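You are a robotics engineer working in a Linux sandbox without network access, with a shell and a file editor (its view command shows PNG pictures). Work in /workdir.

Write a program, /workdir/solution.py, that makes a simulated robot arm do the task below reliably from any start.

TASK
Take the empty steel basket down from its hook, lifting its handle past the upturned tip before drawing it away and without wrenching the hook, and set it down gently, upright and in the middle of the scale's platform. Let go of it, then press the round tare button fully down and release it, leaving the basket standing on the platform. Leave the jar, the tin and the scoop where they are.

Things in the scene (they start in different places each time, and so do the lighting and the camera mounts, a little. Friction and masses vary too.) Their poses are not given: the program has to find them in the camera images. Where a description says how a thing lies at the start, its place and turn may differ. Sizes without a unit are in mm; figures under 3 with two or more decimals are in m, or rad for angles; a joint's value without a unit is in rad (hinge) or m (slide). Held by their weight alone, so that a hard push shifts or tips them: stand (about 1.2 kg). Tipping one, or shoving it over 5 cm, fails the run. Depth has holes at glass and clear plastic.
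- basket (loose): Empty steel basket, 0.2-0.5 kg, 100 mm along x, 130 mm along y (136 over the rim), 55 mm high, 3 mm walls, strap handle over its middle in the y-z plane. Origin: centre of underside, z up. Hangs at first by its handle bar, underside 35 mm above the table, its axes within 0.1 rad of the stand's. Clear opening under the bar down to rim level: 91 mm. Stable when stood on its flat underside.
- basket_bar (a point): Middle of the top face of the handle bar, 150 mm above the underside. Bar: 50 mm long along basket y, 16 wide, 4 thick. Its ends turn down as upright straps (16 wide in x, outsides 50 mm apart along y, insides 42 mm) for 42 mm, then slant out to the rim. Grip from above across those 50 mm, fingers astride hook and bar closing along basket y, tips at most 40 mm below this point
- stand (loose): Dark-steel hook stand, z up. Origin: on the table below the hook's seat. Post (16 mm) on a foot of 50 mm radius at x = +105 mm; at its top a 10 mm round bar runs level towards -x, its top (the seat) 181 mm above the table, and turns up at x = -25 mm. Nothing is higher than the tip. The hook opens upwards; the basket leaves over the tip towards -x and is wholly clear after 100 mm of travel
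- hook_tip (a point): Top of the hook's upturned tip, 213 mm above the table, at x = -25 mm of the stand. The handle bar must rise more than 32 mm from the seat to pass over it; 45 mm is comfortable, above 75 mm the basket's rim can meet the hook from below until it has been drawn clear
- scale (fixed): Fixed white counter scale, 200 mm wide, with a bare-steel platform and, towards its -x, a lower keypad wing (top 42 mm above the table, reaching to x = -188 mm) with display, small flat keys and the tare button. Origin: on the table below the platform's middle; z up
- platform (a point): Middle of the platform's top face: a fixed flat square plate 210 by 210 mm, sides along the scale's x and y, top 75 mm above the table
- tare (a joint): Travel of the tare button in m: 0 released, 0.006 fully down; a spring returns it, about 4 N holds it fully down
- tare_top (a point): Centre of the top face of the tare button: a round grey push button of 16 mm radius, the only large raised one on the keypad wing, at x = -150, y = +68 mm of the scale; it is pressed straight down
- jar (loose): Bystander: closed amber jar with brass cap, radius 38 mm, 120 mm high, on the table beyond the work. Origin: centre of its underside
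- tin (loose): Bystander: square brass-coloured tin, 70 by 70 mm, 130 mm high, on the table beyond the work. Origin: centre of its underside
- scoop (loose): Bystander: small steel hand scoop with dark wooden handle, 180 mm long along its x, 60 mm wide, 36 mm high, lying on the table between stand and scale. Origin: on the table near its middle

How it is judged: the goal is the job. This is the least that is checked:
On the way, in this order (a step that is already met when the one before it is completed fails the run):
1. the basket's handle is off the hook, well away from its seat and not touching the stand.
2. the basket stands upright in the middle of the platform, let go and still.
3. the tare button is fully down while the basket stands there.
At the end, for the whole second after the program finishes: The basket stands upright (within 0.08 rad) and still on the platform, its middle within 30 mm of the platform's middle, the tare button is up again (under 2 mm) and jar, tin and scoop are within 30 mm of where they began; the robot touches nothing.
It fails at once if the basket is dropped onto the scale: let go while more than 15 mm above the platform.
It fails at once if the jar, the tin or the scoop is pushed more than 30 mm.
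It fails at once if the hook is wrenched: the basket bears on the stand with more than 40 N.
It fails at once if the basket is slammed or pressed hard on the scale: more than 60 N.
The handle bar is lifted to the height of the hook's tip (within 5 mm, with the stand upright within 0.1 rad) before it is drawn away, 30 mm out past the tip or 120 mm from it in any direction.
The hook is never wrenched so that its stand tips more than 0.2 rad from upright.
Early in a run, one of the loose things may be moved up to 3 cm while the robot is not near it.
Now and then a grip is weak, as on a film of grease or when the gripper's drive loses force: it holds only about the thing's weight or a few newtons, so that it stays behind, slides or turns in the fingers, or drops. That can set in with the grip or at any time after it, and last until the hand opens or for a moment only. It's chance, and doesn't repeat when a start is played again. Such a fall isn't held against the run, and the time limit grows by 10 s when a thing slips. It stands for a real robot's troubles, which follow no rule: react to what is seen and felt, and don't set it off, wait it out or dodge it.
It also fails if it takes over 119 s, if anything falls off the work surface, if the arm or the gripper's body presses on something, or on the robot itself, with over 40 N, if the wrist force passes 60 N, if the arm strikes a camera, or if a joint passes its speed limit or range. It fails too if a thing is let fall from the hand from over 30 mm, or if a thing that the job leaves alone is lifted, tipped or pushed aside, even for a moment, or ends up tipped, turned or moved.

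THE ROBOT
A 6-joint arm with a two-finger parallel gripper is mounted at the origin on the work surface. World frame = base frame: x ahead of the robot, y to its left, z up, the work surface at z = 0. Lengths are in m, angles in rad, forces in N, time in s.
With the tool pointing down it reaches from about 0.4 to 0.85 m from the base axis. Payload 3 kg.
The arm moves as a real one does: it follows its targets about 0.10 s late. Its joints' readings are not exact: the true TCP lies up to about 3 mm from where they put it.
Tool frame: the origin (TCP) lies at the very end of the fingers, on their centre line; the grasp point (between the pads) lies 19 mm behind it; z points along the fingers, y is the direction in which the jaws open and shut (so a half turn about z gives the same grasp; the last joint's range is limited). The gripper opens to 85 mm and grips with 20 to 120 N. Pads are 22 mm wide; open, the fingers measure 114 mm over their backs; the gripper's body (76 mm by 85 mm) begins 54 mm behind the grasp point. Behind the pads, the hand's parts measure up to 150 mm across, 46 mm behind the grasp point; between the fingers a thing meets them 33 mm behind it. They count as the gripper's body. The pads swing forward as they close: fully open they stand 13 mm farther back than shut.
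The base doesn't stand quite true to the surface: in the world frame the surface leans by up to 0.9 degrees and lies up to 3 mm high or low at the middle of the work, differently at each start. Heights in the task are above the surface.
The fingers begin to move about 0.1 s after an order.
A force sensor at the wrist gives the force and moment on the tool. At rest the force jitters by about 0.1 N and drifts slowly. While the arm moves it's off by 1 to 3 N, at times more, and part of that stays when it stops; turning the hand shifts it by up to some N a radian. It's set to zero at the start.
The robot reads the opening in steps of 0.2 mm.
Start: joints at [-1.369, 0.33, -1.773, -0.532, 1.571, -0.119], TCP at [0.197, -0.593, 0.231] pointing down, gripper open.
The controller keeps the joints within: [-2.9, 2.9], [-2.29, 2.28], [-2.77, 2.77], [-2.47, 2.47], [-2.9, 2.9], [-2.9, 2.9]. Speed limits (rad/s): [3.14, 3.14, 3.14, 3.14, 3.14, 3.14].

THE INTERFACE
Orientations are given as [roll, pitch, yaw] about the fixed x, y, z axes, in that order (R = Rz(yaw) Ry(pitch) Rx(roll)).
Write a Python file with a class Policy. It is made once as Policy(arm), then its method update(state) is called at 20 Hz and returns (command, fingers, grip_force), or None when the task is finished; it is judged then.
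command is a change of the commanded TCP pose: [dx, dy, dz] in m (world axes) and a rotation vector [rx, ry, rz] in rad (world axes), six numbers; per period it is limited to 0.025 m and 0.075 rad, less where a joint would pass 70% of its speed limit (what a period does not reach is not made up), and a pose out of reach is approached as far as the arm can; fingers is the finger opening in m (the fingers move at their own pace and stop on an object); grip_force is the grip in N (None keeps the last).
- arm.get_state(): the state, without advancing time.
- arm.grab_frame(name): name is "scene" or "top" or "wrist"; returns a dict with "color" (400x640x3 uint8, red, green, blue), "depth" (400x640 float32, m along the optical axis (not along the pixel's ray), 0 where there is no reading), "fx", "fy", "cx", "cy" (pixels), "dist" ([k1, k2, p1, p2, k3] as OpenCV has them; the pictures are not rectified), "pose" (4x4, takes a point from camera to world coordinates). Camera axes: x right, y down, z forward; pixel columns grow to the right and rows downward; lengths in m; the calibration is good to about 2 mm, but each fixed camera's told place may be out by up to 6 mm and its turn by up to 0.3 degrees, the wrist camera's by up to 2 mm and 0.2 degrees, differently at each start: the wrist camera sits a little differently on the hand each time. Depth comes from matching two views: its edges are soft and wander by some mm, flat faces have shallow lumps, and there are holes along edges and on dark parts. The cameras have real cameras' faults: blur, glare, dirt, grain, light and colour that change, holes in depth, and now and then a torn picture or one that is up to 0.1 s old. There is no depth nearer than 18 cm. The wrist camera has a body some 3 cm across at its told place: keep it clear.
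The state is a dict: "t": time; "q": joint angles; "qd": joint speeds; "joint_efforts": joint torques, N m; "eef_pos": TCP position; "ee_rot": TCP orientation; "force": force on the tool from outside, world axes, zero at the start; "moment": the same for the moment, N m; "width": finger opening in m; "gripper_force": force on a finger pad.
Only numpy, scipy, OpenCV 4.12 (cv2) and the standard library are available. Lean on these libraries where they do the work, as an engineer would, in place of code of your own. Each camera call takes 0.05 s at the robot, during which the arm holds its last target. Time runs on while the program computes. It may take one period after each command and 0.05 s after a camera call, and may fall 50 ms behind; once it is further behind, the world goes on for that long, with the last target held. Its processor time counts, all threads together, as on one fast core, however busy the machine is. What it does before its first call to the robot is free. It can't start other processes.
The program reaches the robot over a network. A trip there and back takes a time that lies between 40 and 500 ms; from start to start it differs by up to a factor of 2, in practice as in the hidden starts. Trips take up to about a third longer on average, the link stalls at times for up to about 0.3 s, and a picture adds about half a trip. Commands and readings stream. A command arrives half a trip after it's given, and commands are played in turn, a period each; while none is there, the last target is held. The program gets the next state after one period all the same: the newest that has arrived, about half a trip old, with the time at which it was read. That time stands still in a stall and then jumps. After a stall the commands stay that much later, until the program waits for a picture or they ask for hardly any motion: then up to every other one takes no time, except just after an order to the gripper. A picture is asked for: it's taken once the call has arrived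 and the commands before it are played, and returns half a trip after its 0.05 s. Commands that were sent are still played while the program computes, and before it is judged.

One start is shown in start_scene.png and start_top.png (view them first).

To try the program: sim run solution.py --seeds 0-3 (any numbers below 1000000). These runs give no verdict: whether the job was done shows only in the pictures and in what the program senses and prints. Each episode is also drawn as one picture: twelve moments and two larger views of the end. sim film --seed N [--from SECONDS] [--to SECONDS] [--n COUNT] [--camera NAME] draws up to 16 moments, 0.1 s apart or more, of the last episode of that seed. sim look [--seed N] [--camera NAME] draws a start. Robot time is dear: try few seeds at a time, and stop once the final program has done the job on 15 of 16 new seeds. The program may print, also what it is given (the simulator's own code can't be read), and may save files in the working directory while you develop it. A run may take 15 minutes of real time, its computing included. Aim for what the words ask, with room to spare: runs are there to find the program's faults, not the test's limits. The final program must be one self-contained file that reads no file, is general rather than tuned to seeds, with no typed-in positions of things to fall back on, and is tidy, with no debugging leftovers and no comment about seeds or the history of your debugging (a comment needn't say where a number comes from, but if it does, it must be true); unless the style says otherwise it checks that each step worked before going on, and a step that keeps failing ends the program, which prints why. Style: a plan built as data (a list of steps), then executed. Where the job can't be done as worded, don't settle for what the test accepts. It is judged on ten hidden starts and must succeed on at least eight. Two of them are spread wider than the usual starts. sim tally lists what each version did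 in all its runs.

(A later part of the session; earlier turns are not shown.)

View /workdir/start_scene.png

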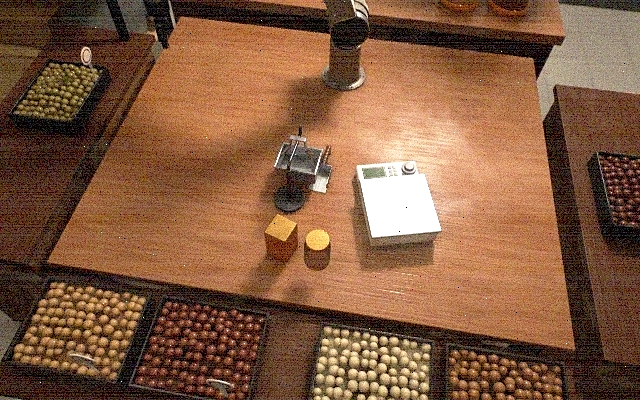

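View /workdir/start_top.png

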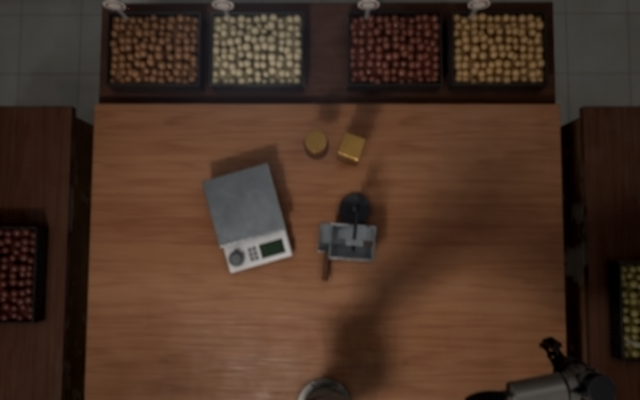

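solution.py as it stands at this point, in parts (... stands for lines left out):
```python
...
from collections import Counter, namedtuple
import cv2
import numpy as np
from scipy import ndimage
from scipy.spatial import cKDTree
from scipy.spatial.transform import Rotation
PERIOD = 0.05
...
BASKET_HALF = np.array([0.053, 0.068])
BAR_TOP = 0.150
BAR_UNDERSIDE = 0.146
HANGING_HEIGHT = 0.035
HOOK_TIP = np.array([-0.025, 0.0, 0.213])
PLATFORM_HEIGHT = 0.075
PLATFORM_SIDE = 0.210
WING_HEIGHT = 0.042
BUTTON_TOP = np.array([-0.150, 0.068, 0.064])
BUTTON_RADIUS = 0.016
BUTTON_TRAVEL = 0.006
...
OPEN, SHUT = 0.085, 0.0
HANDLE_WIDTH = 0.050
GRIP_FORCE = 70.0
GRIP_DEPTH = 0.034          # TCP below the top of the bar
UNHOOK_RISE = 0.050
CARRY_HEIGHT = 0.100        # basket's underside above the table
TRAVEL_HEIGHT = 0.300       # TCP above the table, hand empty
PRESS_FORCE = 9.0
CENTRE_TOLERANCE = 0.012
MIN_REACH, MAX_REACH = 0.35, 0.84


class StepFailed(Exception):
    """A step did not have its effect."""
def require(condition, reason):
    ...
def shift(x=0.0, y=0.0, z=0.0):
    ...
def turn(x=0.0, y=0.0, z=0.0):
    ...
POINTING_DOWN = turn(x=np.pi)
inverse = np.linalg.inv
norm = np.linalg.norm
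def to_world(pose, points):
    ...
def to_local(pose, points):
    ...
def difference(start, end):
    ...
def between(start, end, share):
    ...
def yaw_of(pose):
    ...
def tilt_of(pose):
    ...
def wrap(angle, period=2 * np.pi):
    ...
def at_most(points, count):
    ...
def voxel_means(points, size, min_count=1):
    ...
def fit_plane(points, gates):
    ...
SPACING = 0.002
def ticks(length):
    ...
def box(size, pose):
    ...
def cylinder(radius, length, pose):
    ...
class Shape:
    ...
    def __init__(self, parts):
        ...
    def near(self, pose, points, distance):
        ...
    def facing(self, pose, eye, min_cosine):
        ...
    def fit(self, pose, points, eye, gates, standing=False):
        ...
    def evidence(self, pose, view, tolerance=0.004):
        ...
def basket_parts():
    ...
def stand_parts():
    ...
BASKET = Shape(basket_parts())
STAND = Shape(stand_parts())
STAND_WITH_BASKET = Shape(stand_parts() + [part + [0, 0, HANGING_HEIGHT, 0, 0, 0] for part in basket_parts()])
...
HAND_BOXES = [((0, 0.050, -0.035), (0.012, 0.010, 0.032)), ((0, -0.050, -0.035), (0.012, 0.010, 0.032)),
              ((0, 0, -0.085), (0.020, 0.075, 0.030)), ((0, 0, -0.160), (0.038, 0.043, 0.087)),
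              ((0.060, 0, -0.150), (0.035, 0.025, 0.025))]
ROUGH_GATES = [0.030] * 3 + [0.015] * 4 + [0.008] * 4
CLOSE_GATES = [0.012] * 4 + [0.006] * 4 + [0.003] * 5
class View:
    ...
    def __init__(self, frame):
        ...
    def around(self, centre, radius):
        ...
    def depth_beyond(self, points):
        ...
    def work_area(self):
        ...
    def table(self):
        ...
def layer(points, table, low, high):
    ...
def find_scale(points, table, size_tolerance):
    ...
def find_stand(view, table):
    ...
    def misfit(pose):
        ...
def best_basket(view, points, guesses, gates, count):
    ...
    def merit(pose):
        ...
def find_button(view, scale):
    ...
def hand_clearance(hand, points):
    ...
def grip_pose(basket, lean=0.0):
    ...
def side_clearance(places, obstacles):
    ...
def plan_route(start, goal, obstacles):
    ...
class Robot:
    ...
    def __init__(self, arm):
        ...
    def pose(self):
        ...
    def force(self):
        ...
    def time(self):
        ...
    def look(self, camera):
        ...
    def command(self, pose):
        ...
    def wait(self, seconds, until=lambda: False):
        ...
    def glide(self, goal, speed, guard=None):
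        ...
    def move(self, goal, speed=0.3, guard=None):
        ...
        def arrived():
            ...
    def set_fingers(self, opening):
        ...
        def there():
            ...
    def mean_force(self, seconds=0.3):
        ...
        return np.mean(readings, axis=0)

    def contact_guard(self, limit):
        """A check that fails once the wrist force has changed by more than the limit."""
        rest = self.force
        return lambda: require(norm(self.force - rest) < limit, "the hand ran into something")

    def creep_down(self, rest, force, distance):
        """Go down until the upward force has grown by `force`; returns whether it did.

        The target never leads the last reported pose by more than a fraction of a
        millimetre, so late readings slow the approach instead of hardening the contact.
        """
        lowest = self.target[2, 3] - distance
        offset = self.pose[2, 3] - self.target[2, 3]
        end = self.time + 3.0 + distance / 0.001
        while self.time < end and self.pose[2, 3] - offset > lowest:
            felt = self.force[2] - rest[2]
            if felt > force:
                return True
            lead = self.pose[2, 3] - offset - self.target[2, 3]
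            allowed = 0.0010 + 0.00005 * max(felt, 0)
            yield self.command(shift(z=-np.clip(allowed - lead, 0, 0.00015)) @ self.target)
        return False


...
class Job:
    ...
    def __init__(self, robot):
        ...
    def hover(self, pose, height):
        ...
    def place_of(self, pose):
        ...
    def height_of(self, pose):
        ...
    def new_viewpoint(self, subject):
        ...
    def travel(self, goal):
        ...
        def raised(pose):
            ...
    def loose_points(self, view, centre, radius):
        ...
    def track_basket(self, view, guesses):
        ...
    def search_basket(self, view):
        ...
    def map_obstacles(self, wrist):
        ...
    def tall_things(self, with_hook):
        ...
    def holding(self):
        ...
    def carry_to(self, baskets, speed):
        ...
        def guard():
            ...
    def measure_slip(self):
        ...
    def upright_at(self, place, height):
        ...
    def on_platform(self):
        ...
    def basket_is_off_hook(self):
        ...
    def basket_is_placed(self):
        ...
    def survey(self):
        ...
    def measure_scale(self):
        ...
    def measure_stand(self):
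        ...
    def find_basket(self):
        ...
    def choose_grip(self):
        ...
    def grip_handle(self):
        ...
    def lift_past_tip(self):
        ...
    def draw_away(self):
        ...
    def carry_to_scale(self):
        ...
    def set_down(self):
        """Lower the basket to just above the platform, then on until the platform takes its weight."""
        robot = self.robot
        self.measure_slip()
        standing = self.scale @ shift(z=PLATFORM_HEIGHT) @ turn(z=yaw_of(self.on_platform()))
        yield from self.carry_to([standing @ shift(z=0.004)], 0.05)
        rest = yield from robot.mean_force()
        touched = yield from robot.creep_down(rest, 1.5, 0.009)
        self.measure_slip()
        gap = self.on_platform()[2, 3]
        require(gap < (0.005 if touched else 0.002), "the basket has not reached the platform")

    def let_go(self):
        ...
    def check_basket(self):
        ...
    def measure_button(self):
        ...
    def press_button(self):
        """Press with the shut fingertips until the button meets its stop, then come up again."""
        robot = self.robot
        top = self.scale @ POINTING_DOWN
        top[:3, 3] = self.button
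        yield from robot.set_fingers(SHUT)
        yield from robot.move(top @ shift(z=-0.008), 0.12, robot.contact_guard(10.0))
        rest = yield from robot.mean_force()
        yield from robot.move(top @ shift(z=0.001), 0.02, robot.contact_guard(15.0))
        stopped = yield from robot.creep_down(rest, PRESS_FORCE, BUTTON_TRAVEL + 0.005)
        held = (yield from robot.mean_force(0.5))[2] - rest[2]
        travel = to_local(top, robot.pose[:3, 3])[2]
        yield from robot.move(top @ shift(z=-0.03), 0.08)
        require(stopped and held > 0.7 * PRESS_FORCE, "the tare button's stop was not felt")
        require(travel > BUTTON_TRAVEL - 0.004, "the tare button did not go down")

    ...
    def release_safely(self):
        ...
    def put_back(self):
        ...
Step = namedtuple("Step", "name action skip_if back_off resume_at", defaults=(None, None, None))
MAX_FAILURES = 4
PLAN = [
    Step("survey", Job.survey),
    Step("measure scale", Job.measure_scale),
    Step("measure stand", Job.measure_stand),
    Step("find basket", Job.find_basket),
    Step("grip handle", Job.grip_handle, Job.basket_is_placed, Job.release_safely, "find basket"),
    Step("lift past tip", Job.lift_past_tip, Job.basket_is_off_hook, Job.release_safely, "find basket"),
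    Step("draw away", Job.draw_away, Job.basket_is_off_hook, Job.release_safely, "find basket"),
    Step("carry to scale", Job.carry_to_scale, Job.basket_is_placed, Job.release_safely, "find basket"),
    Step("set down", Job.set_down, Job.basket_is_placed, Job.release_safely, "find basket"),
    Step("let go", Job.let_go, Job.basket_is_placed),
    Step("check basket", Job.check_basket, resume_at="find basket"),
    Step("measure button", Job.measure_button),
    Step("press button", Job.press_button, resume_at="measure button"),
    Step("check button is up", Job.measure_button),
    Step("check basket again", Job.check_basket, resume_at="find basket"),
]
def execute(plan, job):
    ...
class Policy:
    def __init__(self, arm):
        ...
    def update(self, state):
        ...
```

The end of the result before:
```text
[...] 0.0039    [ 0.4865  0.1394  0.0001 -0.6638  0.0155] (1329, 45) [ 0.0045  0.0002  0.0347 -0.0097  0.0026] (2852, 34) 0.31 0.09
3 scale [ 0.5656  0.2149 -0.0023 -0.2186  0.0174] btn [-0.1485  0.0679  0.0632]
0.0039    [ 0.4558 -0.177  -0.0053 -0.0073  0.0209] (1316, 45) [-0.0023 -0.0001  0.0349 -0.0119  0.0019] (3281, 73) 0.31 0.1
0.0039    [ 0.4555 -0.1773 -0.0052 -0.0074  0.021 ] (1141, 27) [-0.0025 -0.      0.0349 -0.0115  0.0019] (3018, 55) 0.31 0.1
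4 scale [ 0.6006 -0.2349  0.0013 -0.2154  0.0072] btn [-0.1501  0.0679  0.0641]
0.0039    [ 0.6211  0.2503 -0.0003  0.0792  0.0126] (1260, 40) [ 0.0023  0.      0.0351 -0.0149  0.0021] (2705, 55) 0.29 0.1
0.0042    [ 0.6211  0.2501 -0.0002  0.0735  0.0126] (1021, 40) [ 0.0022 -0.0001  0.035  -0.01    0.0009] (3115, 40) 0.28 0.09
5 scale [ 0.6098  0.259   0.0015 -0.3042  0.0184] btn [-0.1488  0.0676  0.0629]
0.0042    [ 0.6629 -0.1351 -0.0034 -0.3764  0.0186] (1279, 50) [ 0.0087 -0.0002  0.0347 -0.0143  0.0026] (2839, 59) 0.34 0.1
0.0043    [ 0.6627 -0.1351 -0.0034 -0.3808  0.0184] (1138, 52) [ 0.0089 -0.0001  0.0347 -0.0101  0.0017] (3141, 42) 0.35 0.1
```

```bash
cd /workdir; grep -n "print(" solution.py; cat > devtail.py <<'E'

import pickle
np.set_printoptions(precision=4,suppress=True,linewidth=150)
def _pl(T): return None if T is None else '[%.1f %.1f %.1f y%.3f t%.3f]'%(*(1000*T[:3,3]),yaw_of(T),tilt_of(T))
_cur=['']
def _wrap(step):
    def act(job):
        _cur[0]=step.name
        yield from step.action(job)
        r=job.robot;n=step.name;x=''
        if n in('find basket','lift past tip','draw away'): x='vs stand '+_pl(inverse(job.stand)@job.basket)+' hang %d'%job.hanging
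        if n=='measure stand': x=_pl(job.stand)+' scale '+_pl(job.scale)
        if n in('set down','check basket','check basket again'): x=_pl(job.on_platform())
        if n=='measure button': x=str(1000*to_local(job.scale,job.button).round(4))
        if VERB or n in ('measure stand','find basket','lift past tip','draw away','set down'): print('%.1f %s w%.1f %s'%(r.time,n,1000*r.state['width'],x))
    return step._replace(action=act)
class _Arm:
    def __init__(s,a): s.a=a;s.frames=[]
    def get_state(s): return s.a.get_state()
    def grab_frame(s,n):
        f=s.a.grab_frame(n);s.frames.append((n,_cur[0],s.a.get_state(),f));return f
class Policy:
    def __init__(s,arm):
        s.arm=_Arm(arm);s.robot=Robot(s.arm);s.job=Job(s.robot);s.commands=execute([_wrap(p) for p in PLAN],s.job);s.log=[];s.n=Counter();s.drop=0
    def update(s,st):
        s.robot.state=st
        try: c=next(s.commands,None)
        except Exception:
            import traceback;print(traceback.format_exc());c=None
        s.log.append((_cur[0],st,s.robot.target.copy()))
        if c is None:
            tag='%08d'%(int(abs(s.arm.frames[0][3]['pose'][0,3])*1e8)%10**8);print('tag',tag)
            pickle.dump(dict(log=s.log,frames=s.arm.frames,job={k:v for k,v in vars(s.job).items() if k!='robot'}),open('/workdir/data/r_%s.pkl'%tag,'wb'));return None
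        s.n[_cur[0]]+=1
        if DROP and _cur[0]==DROP[0] and s.n[_cur[0]]==DROP[1]: s.drop=10;print('TEST: hand opened')
        s.drop-=1
        return c,(.07 if s.drop>0 else s.robot.fingers),GRIP_FORCE
E
cat > dev.sh <<'E'
#!/bin/bash
# dev.sh seeds verb drop
f=dev_$$.py; (cat solution.py; echo "VERB=${2:-0}; DROP=${3:-None}"; cat devtail.py) > $f; sim run $f --seeds $1; rm $f
E
chmod +x dev.sh; time ./dev.sh 0-2 1
```

```text
883:            print(f"{job.robot.time:.1f} s: '{step.name}' failed: {failure}")
890:                print(f"Giving up: {reason}")
893:    print(f"{job.robot.time:.1f} s: done; the basket stands "
seed 0: ran (58.26 s, 0.86 s of it while the program computed)
  peaks (forces smoothed over 0.04 s; joint_speed as a share of its limit): {'wrist_N': 35.44, 'joint_speed': 0.4}
  printed:
    0.4 survey w85.5 
    5.0 measure scale w85.1 
    9.2 measure stand w85.1 [651.0 206.6 3.8 y-0.721 t0.017] scale [611.1 -192.3 0.6 y0.175 t0.016]
    11.2 find basket w85.1 vs stand [7.4 -0.6 35.1 y0.059 t0.002] hang 1
    15.6 grip handle w49.0 
    17.8 lift past tip w49.0 vs stand [7.1 -0.9 85.3 y0.062 t0.006] hang 1
    19.6 draw away w49.0 vs stand [-112.2 -1.0 85.6 y0.062 t0.001] hang 0
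    24.3 carry to scale w49.0 
    31.1 set down w49.0 [0.3 -0.8 0.5 y-1.569 t0.003]
    33.7 let go w85.1 
    35.4 check basket w85.1 [0.8 -0.4 0.0 y-1.571 t0.004]
    40.8 measure button w0.0 [-150.2   68.6   64.5]
    49.4 press button w0.0 
    51.5 check button is up w0.0 
    56.6 check basket again w0.0 [1.2 0.2 0.1 y-1.571 t0.005]
    56.6 s: done; the basket stands 1 mm from the platform's middle and tare was pressed
    tag 52366427
seed 1: ran (58.59 s, 0.88 s of it while the program computed)
  peaks (forces smoothed over 0.04 s; joint_speed as a share of its limit): {'wrist_N': 40.63, 'joint_speed': 0.36}
  printed:
    0.5 survey w85.5 
    6.3 measure scale w85.1 
    11.2 measure stand w85.1 [530.5 -323.3 1.7 y0.602 t0.009] scale [590.2 273.2 0.3 y-0.046 t0.017]
    13.4 find basket w85.1 vs stand [-2.6 0.0 34.7 y-0.030 t0.003] hang 1
    17.8 grip handle w49.0 
    20.1 lift past tip w49.0 vs stand [-3.5 0.4 85.0 y-0.028 t0.007] hang 1
    21.9 draw away w49.0 vs stand [-123.4 0.1 85.6 y-0.028 t0.001] hang 0
    27.6 carry to scale w49.0 
    34.3 set down w49.0 [0.6 -0.2 -0.2 y0.001 t0.007]
    36.7 let go w85.1 
    38.9 check basket w85.1 [0.7 0.8 -0.4 y0.001 t0.002]
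    43.0 measure button w0.0 [-149.6   68.5   62.9]
    51.3 press button w0.0 
    53.4 check button is up w0.0 
    57.0 check basket again w0.0 [0.3 1.0 -0.1 y-0.003 t0.002]
    57.0 s: done; the basket stands 1 mm from the platform's middle and tare was pressed
    tag 52585193
seed 2: ran (52.85 s, 1.03 s of it while the program computed)
  peaks (forces smoothed over 0.04 s; joint_speed as a share of its limit): {'wrist_N': 36.68, 'joint_speed': 0.29}
  printed:
    0.4 survey w85.5 
    4.6 measure scale w85.1 
    8.5 measure stand w85.1 [486.5 139.9 0.0 y-0.663 t0.016] scale [598.4 -208.1 -3.5 y-0.295 t0.015]
    10.5 find basket w85.1 vs stand [4.3 -0.3 34.9 y-0.009 t0.001] hang 1
    14.9 grip handle w49.0 
    17.2 lift past tip w49.0 vs stand [4.6 -0.2 85.3 y-0.011 t0.008] hang 1
    18.9 draw away w49.0 vs stand [-114.7 0.1 86.1 y-0.011 t0.003] hang 0
    23.4 carry to scale w49.0 
    29.3 set down w49.0 [0.4 -0.6 0.2 y-0.000 t0.000]
    31.9 let go w85.1 
    33.5 check basket w85.1 [1.3 -0.2 -0.1 y0.003 t0.002]
    37.4 measure button w0.0 [-150.2   69.6   64. ]
    45.5 press button w0.0 
    47.6 check button is up w0.0 
    51.2 check basket again w0.0 [1.0 -0.0 0.2 y0.002 t0.000]
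    51.2 s: done; the basket stands 1 mm from the platform's middle and tare was pressed
    tag 51162214
seed 0 drawn, picture: /workdir/pics/film_17_0.png
seed 1 drawn, picture: /workdir/pics/film_17_1.png
seed 2 drawn, picture: /workdir/pics/film_17_2.png
3 run

real	1m31.457s
user	0m0.049s
sys	0m0.042s
```

```bash
cd /workdir; wc -l solution.py; cat > tr.py <<'E'
import sys,pickle,numpy as np
np.set_printoptions(precision=1,suppress=True,linewidth=150)
L=pickle.load(open(f'data/r_{sys.argv[1]}.pkl','rb'))['log']
pk={}
for n,s,T in L: pk[n]=max(pk.get(n,0),round(float(np.linalg.norm(s['force'])),1))
print(pk)
if len(sys.argv)>2:
  for n,s,T in [l for l in L if float(sys.argv[2])<l[1]['t']<float(sys.argv[3])][::int(sys.argv[4])]:
    print(n[:6],'%.2f tz %.2f z %.2f'%(s['t'],1000*T[2,3],1000*s['eef_pos'][2]),1000*s['eef_pos'][:2],s['force'],'w%.1f g%.0f'%(1000*s['width'],s['gripper_force']))
E
python3 tr.py 52585193 29.5 35.5 2; python3 tr.py 52585193 44.5 51 2
```

View /workdir/pics/film_17_0.png

```text
905 solution.py
{'measure scale': 4.2, 'measure stand': 2.9, 'find basket': 2.3, 'grip handle': 2.4, 'lift past tip': 8.8, 'draw away': 6.1, 'carry to scale': 5.6, 'set down': 5.4, 'let go': 9.8, 'check basket': 1.8, 'measure button': 2.7, 'press button': 40.7, 'check button is up': 1.7, 'check basket again': 2.5}
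set do 29.52 tz 196.67 z 207.64 [593.9 271.1] [ 0.5  1.2 -4.1] w49.0 g74
set do 29.58 tz 196.67 z 204.70 [593.8 271.1] [ 1.   0.8 -4.3] w49.0 g74
set do 29.73 tz 196.67 z 199.34 [593.6 271.4] [ 0.3  1.2 -4.4] w49.0 g74
set do 29.81 tz 196.67 z 197.69 [593.5 271.4] [ 0.1  0.9 -4.6] w49.0 g74
set do 29.93 tz 196.67 z 197.31 [593.5 271.4] [ 0.2  0.9 -4.2] w49.0 g74
set do 30.03 tz 196.67 z 197.30 [593.5 271.4] [ 0.3  0.9 -4.3] w49.0 g74
set do 30.11 tz 196.52 z 197.28 [593.5 271.4] [ 0.1  0.8 -4.1] w49.0 g74
set do 30.18 tz 196.22 z 197.24 [593.5 271.3] [ 0.2  1.  -4.3] w49.0 g74
set do 30.32 tz 195.92 z 197.24 [593.5 271.3] [ 0.2  1.  -4.2] w49.0 g74
set do 30.40 tz 195.63 z 197.23 [593.5 271.3] [ 0.3  1.1 -4.3] w49.0 g74
set do 30.52 tz 195.59 z 197.21 [593.4 271.3] [ 0.3  1.  -4.3] w49.0 g74
set do 30.61 tz 195.56 z 197.18 [593.5 271.2] [ 0.2  1.  -3.9] w49.0 g74
set do 30.72 tz 195.56 z 197.21 [593.8 270.5] [ 0.4  1.2 -4.2] w49.0 g74
set do 30.82 tz 195.56 z 197.35 [594.1 270.3] [ 0.1  1.1 -4.3] w49.0 g74
set do 30.93 tz 195.44 z 197.05 [594.2 270.2] [ 0.9  0.8 -4.4] w49.0 g74
set do 30.99 tz 195.14 z 196.16 [593.8 270.1] [ 0.7  0.6 -4.5] w49.0 g74
set do 31.13 tz 194.84 z 195.73 [593.7 270.1] [ 0.5  1.1 -4.2] w49.0 g74
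set do 31.23 tz 194.54 z 195.75 [593.7 270.1] [ 0.3  0.9 -4.4] w49.0 g74
set do 31.32 tz 194.39 z 196.09 [594.  270.2] [ 0.4  1.1 -3.9] w49.0 g74
set do 31.43 tz 194.39 z 196.09 [594.  270.2] [ 0.5  0.7 -4.2] w49.0 g74
set do 31.52 tz 194.39 z 196.10 [594.  270.2] [ 0.4  0.8 -4.3] w49.0 g74
set do 31.63 tz 194.39 z 196.10 [594.  270.2] [ 0.3  0.9 -4.1] w49.0 g74
set do 31.70 tz 194.39 z 196.07 [594.3 270.3] [ 0.6  0.9 -4. ] w49.0 g74
set do 31.79 tz 194.09 z 195.52 [594.3 270.3] [ 0.3  0.8 -3.8] w49.0 g74
set do 31.92 tz 193.79 z 194.74 [593.9 270.1] [ 0.2  1.  -4.3] w49.0 g74
set do 32.03 tz 193.49 z 194.72 [593.9 270.1] [ 0.1  1.  -4.2] w49.0 g74
set do 32.12 tz 193.19 z 194.77 [593.9 270.2] [ 0.2  1.1 -4.2] w49.0 g74
set do 32.22 tz 193.12 z 194.73 [593.9 270.2] [ 0.1  1.  -4.1] w49.0 g74
set do 32.28 tz 193.11 z 194.73 [593.9 270.2] [ 0.2  1.1 -4.2] w49.0 g74
set do 32.37 tz 193.11 z 194.74 [593.9 270.2] [ 0.2  1.  -4.3] w49.0 g74
set do 32.46 tz 193.11 z 194.88 [594.  270.2] [-0.3  1.2 -4.3] w49.0 g74
set do 32.62 tz 192.96 z 194.18 [594.1 270.3] [ 0.3  1.  -4.3] w49.0 g74
set do 32.72 tz 192.66 z 193.51 [593.8 270.2] [-0.   1.  -4.1] w49.0 g74
set do 32.82 tz 192.36 z 193.48 [593.9 270.1] [ 0.3  1.1 -4. ] w49.0 g74
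set do 32.92 tz 192.06 z 193.50 [593.9 270.1] [ 0.2  0.9 -4. ] w49.0 g74
set do 33.02 tz 191.88 z 193.49 [593.9 270.1] [ 0.2  1.  -4.1] w49.0 g74
set do 33.12 tz 191.83 z 193.51 [593.9 270.1] [ 0.1  1.  -4. ] w49.0 g74
set do 33.22 tz 191.83 z 193.47 [593.9 270.2] [ 0.1  1.  -4. ] w49.0 g74
set do 33.33 tz 191.83 z 193.85 [594.2 270.3] [ 0.6  0.9 -3.7] w49.0 g74
set do 33.39 tz 191.83 z 193.74 [594.4 270.3] [ 0.3  0.6 -4.7] w49.0 g74
set do 33.53 tz 191.53 z 192.49 [594.  270.2] [-0.3  1.3 -3.5] w49.0 g74
let go 34.45 tz 191.53 z 192.44 [594.  270.2] [-0.2  0.2  0.2] w49.0 g74
let go 34.52 tz 191.53 z 192.43 [594.1 270.2] [-0.2  0.2  0.3] w49.0 g74
let go 34.62 tz 191.53 z 192.45 [594.1 270.2] [-0.2  0.3  0.3] w49.0 g74
let go 34.72 tz 191.53 z 192.37 [594.2 270.3] [-2.1  0.2  7.3] w49.0 g75
let go 34.80 tz 191.53 z 192.40 [594.3 270.3] [-2.3 -0.   7.8] w49.0 g75
let go 34.94 tz 191.53 z 192.15 [594.2 270.2] [0.5 1.  0.4] w51.4 g0
let go 35.04 tz 191.53 z 191.86 [594.1 270.2] [0.1 0.8 0.2] w65.7 g0
let go 35.15 tz 191.53 z 191.81 [594.1 270.2] [0.2 0.8 0.3] w80.4 g0
let go 35.23 tz 194.96 z 191.80 [594.1 270.2] [0.1 0.9 0.3] w85.1 g0
let go 35.30 tz 204.15 z 191.83 [594.1 270.2] [-0.   1.   0.3] w85.1 g0
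let go 35.43 tz 217.45 z 191.81 [594.1 270.2] [-0.1  0.9  0.4] w85.1 g0
{'measure scale': 4.2, 'measure stand': 2.9, 'find basket': 2.3, 'grip handle': 2.4, 'lift past tip': 8.8, 'draw away': 6.1, 'carry to scale': 5.6, 'set down': 5.4, 'let go': 9.8, 'check basket': 1.8, 'measure button': 2.7, 'press button': 40.7, 'check button is up': 1.7, 'check basket again': 2.5}
press  44.53 tz 73.86 z 73.91 [443.9 348.1] [ 0.7  1.  -0.1] w0.0 g0
press  44.62 tz 73.86 z 73.77 [444.2 347.8] [0.7 0.7 0.1] w0.0 g0
press  44.69 tz 73.86 z 73.79 [444.3 347.7] [ 0.5  0.9 -0.3] w0.0 g0
press  44.78 tz 73.86 z 73.78 [444.4 347.6] [ 0.5  0.8 -0.2] w0.0 g0
press  44.91 tz 73.36 z 73.75 [444.4 347.5] [ 0.6  0.8 -0.1] w0.0 g0
press  45.04 tz 72.07 z 73.77 [444.4 347.5] [ 0.6  0.9 -0.1] w0.0 g0
press  45.12 tz 70.31 z 73.78 [444.5 347.5] [ 0.5  0.8 -0.2] w0.0 g0
press  45.22 tz 68.40 z 73.80 [444.5 347.5] [ 0.4  0.8 -0. ] w0.0 g0
press  45.32 tz 66.64 z 73.80 [444.5 347.5] [ 0.4  0.8 -0.1] w0.0 g0
press  45.42 tz 65.35 z 73.76 [444.5 347.5] [ 0.6  0.8 -0.1] w0.0 g0
press  45.50 tz 64.86 z 73.77 [444.5 347.5] [0.4 0.5 0.5] w0.0 g0
press  45.61 tz 64.86 z 72.82 [444.7 347.6] [0.6 0.6 0.3] w0.0 g0
press  45.73 tz 64.86 z 70.84 [444.9 347.7] [ 0.4  0.3 -0.1] w0.0 g0
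press  45.81 tz 64.86 z 69.50 [445.  347.8] [0.3 0.6 0.1] w0.0 g0
press  45.93 tz 64.86 z 67.47 [445.3 347.9] [0.2 1.1 0.3] w0.0 g0
press  46.04 tz 64.86 z 66.21 [445.4 348. ] [0.3 0.8 0.2] w0.0 g0
press  46.13 tz 64.56 z 65.75 [445.5 348. ] [-0.1  1.1  0. ] w0.0 g0
press  46.23 tz 64.26 z 65.72 [445.5 348. ] [0.  1.  0.1] w0.0 g0
press  46.33 tz 63.96 z 65.73 [445.5 348.1] [0.1 1.  0.3] w0.0 g0
press  46.42 tz 63.70 z 65.74 [445.5 348.1] [0.1 1.2 0. ] w0.0 g0
press  46.54 tz 63.67 z 65.71 [445.5 348.1] [-0.   1.   0.1] w0.0 g0
press  46.62 tz 63.67 z 65.73 [445.5 348.1] [0.1 0.9 0.1] w0.0 g0
press  46.73 tz 63.47 z 65.50 [445.6 348.1] [-0.8  0.3  1.3] w0.0 g1
press  46.83 tz 63.17 z 65.10 [445.6 348.1] [-0.3  0.6  1.4] w0.0 g1
press  46.92 tz 62.87 z 64.82 [445.6 348.1] [-0.7  0.8  1.7] w0.0 g1
press  47.02 tz 62.57 z 64.65 [445.6 348.1] [-0.8  0.7  1.7] w0.0 g1
press  47.13 tz 62.48 z 64.61 [445.6 348.1] [-0.9  0.5  1.7] w0.0 g1
press  47.24 tz 62.48 z 64.61 [445.6 348.1] [-0.7  0.5  1.8] w0.0 g1
press  47.33 tz 62.34 z 64.47 [445.6 348.1] [-1.3  0.2  1.7] w0.0 g1
press  47.43 tz 62.04 z 64.08 [445.7 348.1] [-0.9  0.2  2.2] w0.0 g1
press  47.53 tz 61.74 z 63.76 [445.6 348.2] [-1.2  0.3  2.4] w0.0 g1
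press  47.60 tz 61.44 z 63.59 [445.7 348.2] [-1.4  0.1  2.4] w0.0 g1
press  47.66 tz 61.33 z 63.49 [445.6 348.2] [-1.5 -0.1  2.4] w0.0 g1
press  47.84 tz 61.31 z 63.47 [445.6 348.2] [-1.5 -0.1  2.4] w0.0 g1
press  47.92 tz 61.31 z 63.58 [445.8 348.2] [-1.2  0.   2.4] w0.0 g1
press  48.01 tz 61.14 z 63.11 [445.5 348.1] [2.5 2.  2.8] w-0.0 g1
press  48.12 tz 60.84 z 62.57 [445.3 348. ] [2.5 2.1 2.9] w0.0 g1
press  48.23 tz 60.54 z 62.21 [445.3 347.9] [2.8 2.3 2.9] w0.0 g1
press  48.33 tz 60.24 z 62.03 [445.2 347.9] [3.  2.3 3.2] w0.0 g1
press  48.43 tz 59.94 z 61.97 [445.2 347.9] [3.2 2.5 3.2] w0.0 g1
press  48.53 tz 59.76 z 61.97 [445.2 347.9] [3.  2.4 3.3] w0.0 g1
press  48.64 tz 59.61 z 61.69 [445.1 347.8] [2.7 2.1 2.9] w0.0 g1
press  48.73 tz 59.31 z 61.29 [445.1 347.8] [-0.1  1.   3.5] w0.0 g2
press  48.80 tz 59.01 z 61.04 [445.1 347.9] [-0.1  0.9  3.6] w0.0 g2
press  48.94 tz 58.71 z 60.63 [445.1 347.8] [-1.4  0.3  4. ] w0.0 g2
press  49.04 tz 58.41 z 60.35 [445.1 347.9] [-2.  -0.3  4.2] w0.0 g2
press  49.13 tz 58.11 z 60.30 [445.  347.8] [1.3 1.5 4.1] w0.0 g2
press  49.23 tz 58.05 z 60.29 [445.  347.8] [1.8 1.9 4.1] w0.0 g2
press  49.31 tz 57.90 z 60.12 [445.  347.8] [4.  2.7 3.7] w0.0 g2
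press  49.43 tz 57.60 z 59.61 [445.  347.8] [0.7 0.9 6.1] w0.0 g3
press  49.53 tz 57.60 z 59.52 [445.1 347.9] [-4.1 -1.3 12. ] w0.0 g6
press  49.63 tz 57.60 z 59.37 [445.2 347.9] [-8.9 -3.7 17.4] w0.0 g8
press  49.73 tz 57.60 z 59.27 [445.2 348. ] [-12.7  -5.7  22.1] w0.0 g11
press  49.83 tz 57.60 z 59.20 [445.3 348. ] [-15.   -7.1  24.8] w0.0 g12
press  49.94 tz 57.60 z 59.13 [445.4 348. ] [-18.9  -8.9  29.7] w0.0 g14
press  50.02 tz 59.45 z 59.09 [445.4 348.1] [-21.4 -10.1  32.4] w0.0 g16
press  50.13 tz 64.31 z 59.05 [445.4 348.1] [-21.8 -10.5  32.5] w0.0 g16
press  50.23 tz 71.06 z 59.08 [445.4 348.1] [-21.8 -10.5  32.7] w0.0 g16
press  50.31 tz 78.63 z 59.07 [445.4 348.1] [-21.7 -10.4  32.6] w0.0 g16
press  50.38 tz 85.93 z 59.07 [445.4 348.1] [-21.8 -10.5  32.7] w0.0 g16
press  50.52 tz 91.87 z 59.09 [445.4 348.1] [-21.8 -10.5  32.7] w0.0 g16
press  50.56 tz 95.36 z 59.07 [445.4 348.1] [-21.7 -10.5  32.7] w0.0 g16
press  50.73 tz 95.85 z 62.64 [444.7 347.6] [2.5 1.6 2.3] w0.0 g1
press  50.83 tz 95.85 z 68.80 [443.4 346.9] [0.5 1.1 0.2] w0.0 g0
press  50.93 tz 95.85 z 76.48 [442.5 346.3] [1.  1.4 0.7] w0.0 g0
```

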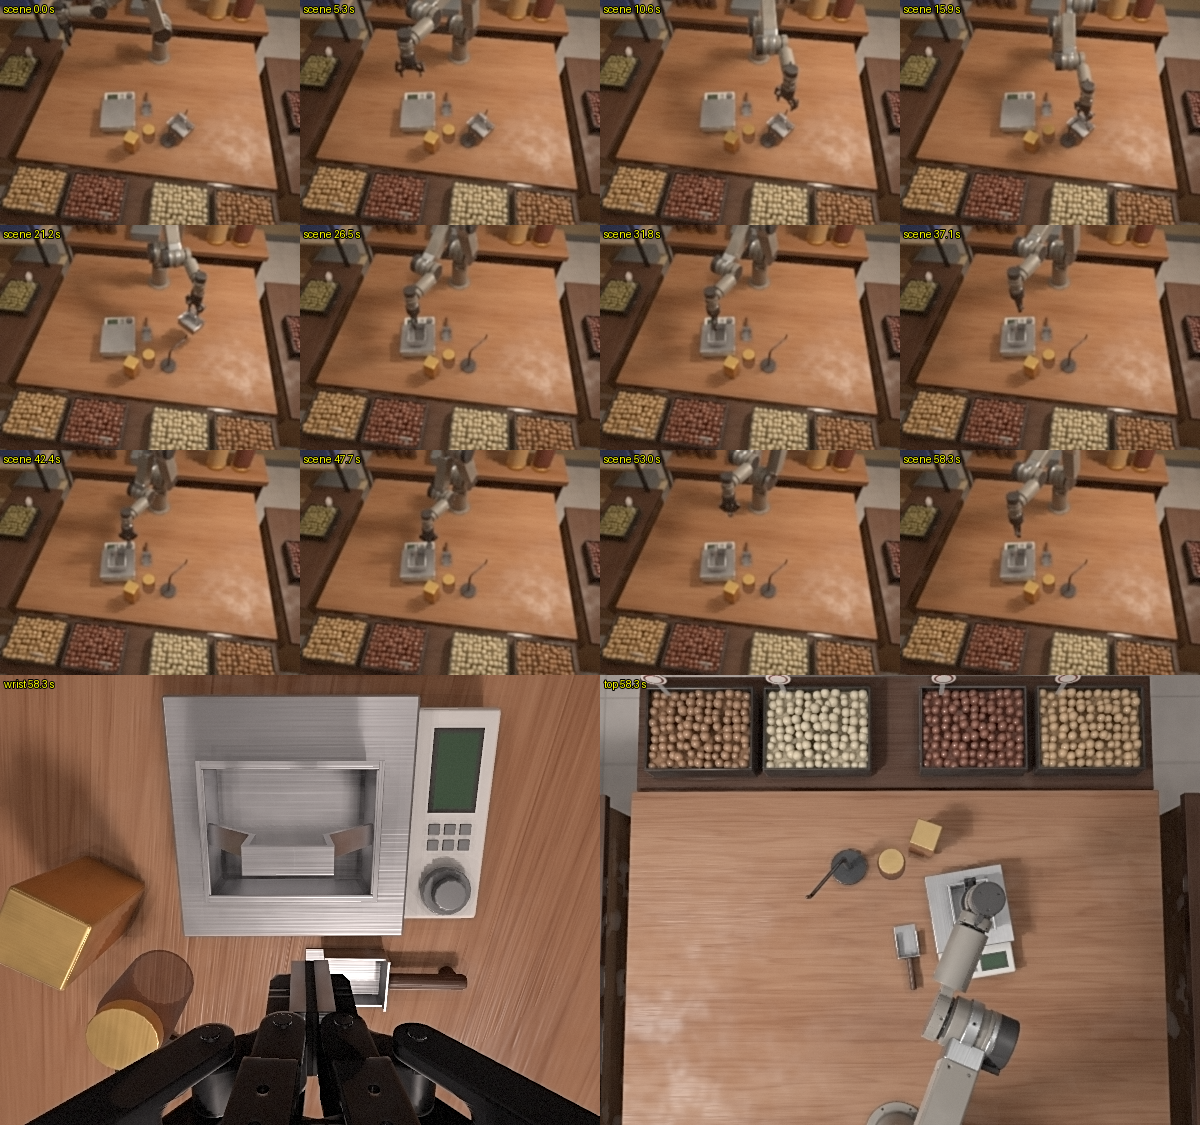

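```bash
cd /workdir; cat > ed.py <<'E'
class Ed:
    def __enter__(e): e.s=open('/workdir/solution.py').read();return e
    def rep(e,a,b):
        assert e.s.count(a)==1,(e.s.count(a),a)
        e.s=e.s.replace(a,b)
    def span(e,a,z,b):
        assert e.s.count(a)==1,a
        i=e.s.index(a);j=e.s.index(z,i);e.s=e.s[:i]+b+e.s[j:]
    def __exit__(e,t,*a):
        if t is None: open('/workdir/solution.py','w').write(e.s)
E
python3 - <<'E'
from ed import Ed
with Ed() as e:
    e.span("    def creep_down(","\n\n# ------",'''    def creep_down(self, rest, force, distance, speed):
        """Go down until the upward force has grown by `force`; returns whether it did.

        The arm is stiff and its readings come late, so it must go slowly, stand still while
        no new readings arrive, and at once take back part of what it has gone too far.
        """
        lowest, read_at = self.target[2, 3] - distance, None
        while self.target[2, 3] > lowest:
            if self.force[2] - rest[2] > force:
                yield self.command(shift(z=0.2 * speed) @ self.target)
                return True
            step = speed * PERIOD if self.time != read_at else 0.0
            read_at = self.time
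            yield self.command(shift(z=-step) @ self.target)
        return False
''')
    e.rep("standing @ shift(z=0.004)","standing @ shift(z=0.0025)")
    e.rep("creep_down(rest, 1.5, 0.009)","creep_down(rest, 1.5, 0.008, 0.0009)")
    e.span("        yield from robot.move(top @ shift(z=0.001)","        travel = to",'''        yield from robot.move(top @ shift(z=0.6 * BUTTON_TRAVEL), 0.02, robot.contact_guard(20.0))
        stopped = yield from robot.creep_down(rest, PRESS_FORCE, 0.008, 0.0007)
        held = (yield from robot.mean_force())[2] - rest[2]
''')
    e.rep("PRESS_FORCE = 9.0","PRESS_FORCE = 8.0")
E
time ./dev.sh 3-10
```

```text
seed 3: ran (55.69 s, 0.82 s of it while the program computed)
  peaks (forces smoothed over 0.04 s; joint_speed as a share of its limit): {'wrist_N': 18.41, 'joint_speed': 0.3}
  printed:
    9.8 measure stand w85.1 [455.2 -176.8 -5.3 y-0.007 t0.021] scale [565.5 214.8 -2.3 y-0.224 t0.017]
    11.9 find basket w85.1 vs stand [-2.3 -0.2 35.0 y-0.006 t0.003] hang 1
    18.3 lift past tip w49.0 vs stand [-1.5 0.3 85.3 y-0.007 t0.007] hang 1
    20.1 draw away w49.0 vs stand [-120.8 -0.4 86.2 y-0.008 t0.003] hang 0
    30.1 set down w49.0 [-0.1 -0.2 0.6 y-0.001 t0.001]
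    54.1 s: done; the basket stands 1 mm from the platform's middle and tare was pressed
    tag 50494995
seed 4: ran (48.93 s, 0.81 s of it while the program computed)
  peaks (forces smoothed over 0.04 s; joint_speed as a share of its limit): {'wrist_N': 17.42, 'joint_speed': 0.28}
  printed:
    8.2 measure stand w85.1 [621.2 250.4 -0.4 y0.078 t0.012] scale [600.6 -235.4 1.2 y-0.208 t0.007]
    10.0 find basket w85.1 vs stand [2.2 -0.3 35.2 y-0.012 t0.001] hang 1
    16.0 lift past tip w49.0 vs stand [2.5 -1.1 85.4 y-0.007 t0.008] hang 1
    17.8 draw away w49.0 vs stand [-116.6 -2.8 85.9 y-0.007 t0.002] hang 0
    27.6 set down w49.0 [0.5 -0.2 0.5 y-0.002 t0.006]
    47.3 s: done; the basket stands 1 mm from the platform's middle and tare was pressed
    tag 52231169
seed 5: ran (53.98 s, 0.81 s of it while the program computed)
  peaks (forces smoothed over 0.04 s; joint_speed as a share of its limit): {'wrist_N': 14.41, 'joint_speed': 0.29}
  printed:
    10.1 measure stand w85.1 [663.7 -135.1 -3.4 y-0.378 t0.019] scale [609.8 258.7 1.6 y-0.301 t0.019]
    12.1 find basket w85.1 vs stand [8.2 -0.5 34.8 y-0.012 t0.003] hang 1
    18.6 lift past tip w49.0 vs stand [7.1 0.1 85.1 y-0.015 t0.001] hang 1
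    20.5 draw away w49.0 vs stand [-112.4 -1.5 85.8 y-0.016 t0.002] hang 0
    30.8 set down w49.0 [0.3 0.1 -0.5 y0.001 t0.007]
    52.4 s: done; the basket stands 1 mm from the platform's middle and tare was pressed
    tag 51707078
seed 6: ran (51.21 s, 0.96 s of it while the program computed)
  peaks (forces smoothed over 0.04 s; joint_speed as a share of its limit): {'wrist_N': 15.48, 'joint_speed': 0.27}
  printed:
    7.8 measure stand w85.1 [681.2 145.4 3.3 y-0.286 t0.016] scale [622.7 -215.0 3.1 y-0.100 t0.012]
    9.4 find basket w85.1 vs stand [-2.6 -0.0 34.7 y-0.073 t0.001] hang 1
    15.3 lift past tip w48.8 vs stand [-2.7 -0.8 84.5 y-0.075 t0.003] hang 1
    16.9 draw away w48.8 vs stand [-121.7 -1.5 86.0 y-0.074 t0.003] hang 0
    26.6 set down w48.8 [0.5 -0.7 -0.0 y-0.001 t0.004]
    49.7 s: done; the basket stands 1 mm from the platform's middle and tare was pressed
    tag 56148423
seed 7: ran (54.03 s, 0.92 s of it while the program computed)
  peaks (forces smoothed over 0.04 s; joint_speed as a share of its limit): {'wrist_N': 15.43, 'joint_speed': 0.29}
  printed:
    9.6 measure stand w85.1 [680.1 -168.8 0.1 y-0.111 t0.019] scale [596.6 267.5 4.8 y0.249 t0.017]
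    11.4 find basket w85.1 vs stand [2.5 -0.2 34.8 y-0.038 t0.003] hang 1
    17.4 lift past tip w49.0 vs stand [1.5 1.0 85.1 y-0.036 t0.009] hang 1
    19.2 draw away w49.0 vs stand [-118.3 -0.0 86.0 y-0.036 t0.002] hang 0
    29.5 set down w49.0 [0.3 -0.1 -0.1 y0.001 t0.003]
    52.4 s: done; the basket stands 1 mm from the platform's middle and tare was pressed
    tag 49217067
seed 8: ran (54.0 s, 0.91 s of it while the program computed)
  peaks (forces smoothed over 0.04 s; joint_speed as a share of its limit): {'wrist_N': 17.02, 'joint_speed': 0.28}
  printed:
    8.6 measure stand w85.1 [552.6 301.1 0.0 y0.261 t0.008] scale [615.7 -234.4 0.4 y-0.068 t0.003]
    10.3 find basket w85.1 vs stand [2.2 -0.2 34.8 y-0.050 t0.003] hang 1
    16.7 lift past tip w49.0 vs stand [1.8 0.0 85.1 y-0.053 t0.008] hang 1
    18.5 draw away w49.0 vs stand [-117.3 -1.6 85.9 y-0.054 t0.002] hang 0
    29.5 set down w49.0 [0.9 -0.5 -0.3 y0.002 t0.003]
    52.4 s: done; the basket stands 0 mm from the platform's middle and tare was pressed
    tag 54496009
seed 9: ran (66.0 s, 1.12 s of it while the program computed)
  peaks (forces smoothed over 0.04 s; joint_speed as a share of its limit): {'wrist_N': 15.11, 'joint_speed': 0.28}
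  printed:
    9.2 measure stand w85.1 [618.4 -82.2 0.1 y0.057 t0.007] scale [613.9 217.6 -1.5 y0.308 t0.009]
    10.9 find basket w85.1 vs stand [1.2 -0.6 34.8 y-0.074 t0.002] hang 1
    17.3 s: 'lift past tip' failed: the basket slid in the fingers
    23.5 find basket w85.1 vs stand [4.1 -0.6 34.7 y-0.073 t0.005] hang 1
    29.8 lift past tip w49.0 vs stand [2.5 -2.1 85.1 y-0.075 t0.003] hang 1
    31.5 draw away w49.0 vs stand [-116.6 -1.1 86.0 y-0.074 t0.001] hang 0
    41.3 set down w49.0 [0.9 -0.6 -0.2 y0.001 t0.004]
    64.4 s: done; the basket stands 1 mm from the platform's middle and tare was pressed
    tag 53318497
seed 10: ran (51.1 s, 0.8 s of it while the program computed)
  peaks (forces smoothed over 0.04 s; joint_speed as a share of its limit): {'wrist_N': 14.94, 'joint_speed': 0.28}
  printed:
    8.3 measure stand w85.1 [641.8 169.4 2.1 y-0.182 t0.018] scale [593.5 -253.0 0.2 y0.252 t0.014]
    9.8 find basket w85.1 vs stand [8.2 -0.7 34.4 y0.007 t0.002] hang 1
    15.6 lift past tip w49.0 vs stand [8.2 0.3 85.0 y0.007 t0.012] hang 1
    17.3 draw away w49.0 vs stand [-110.6 -1.1 86.0 y0.007 t0.002] hang 0
    28.4 set down w49.0 [0.5 -0.7 -0.9 y0.001 t0.006]
    49.5 s: done; the basket stands 1 mm from the platform's middle and tare was pressed
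    tag 55994185
seed 3 drawn, picture: /workdir/pics/film_25_3.png
seed 4 drawn, picture: /workdir/pics/film_25_4.png
seed 5 drawn, picture: /workdir/pics/film_25_5.png
seed 6 drawn, picture: /workdir/pics/film_25_6.png
seed 7 drawn, picture: /workdir/pics/film_25_7.png
seed 8 drawn, picture: /workdir/pics/film_25_8.png
seed 9 drawn, picture: /workdir/pics/film_25_9.png
seed 10 drawn, picture: /workdir/pics/film_25_10.png
8 run

real	3m18.743s
user	0m0.057s
sys	0m0.022s
```

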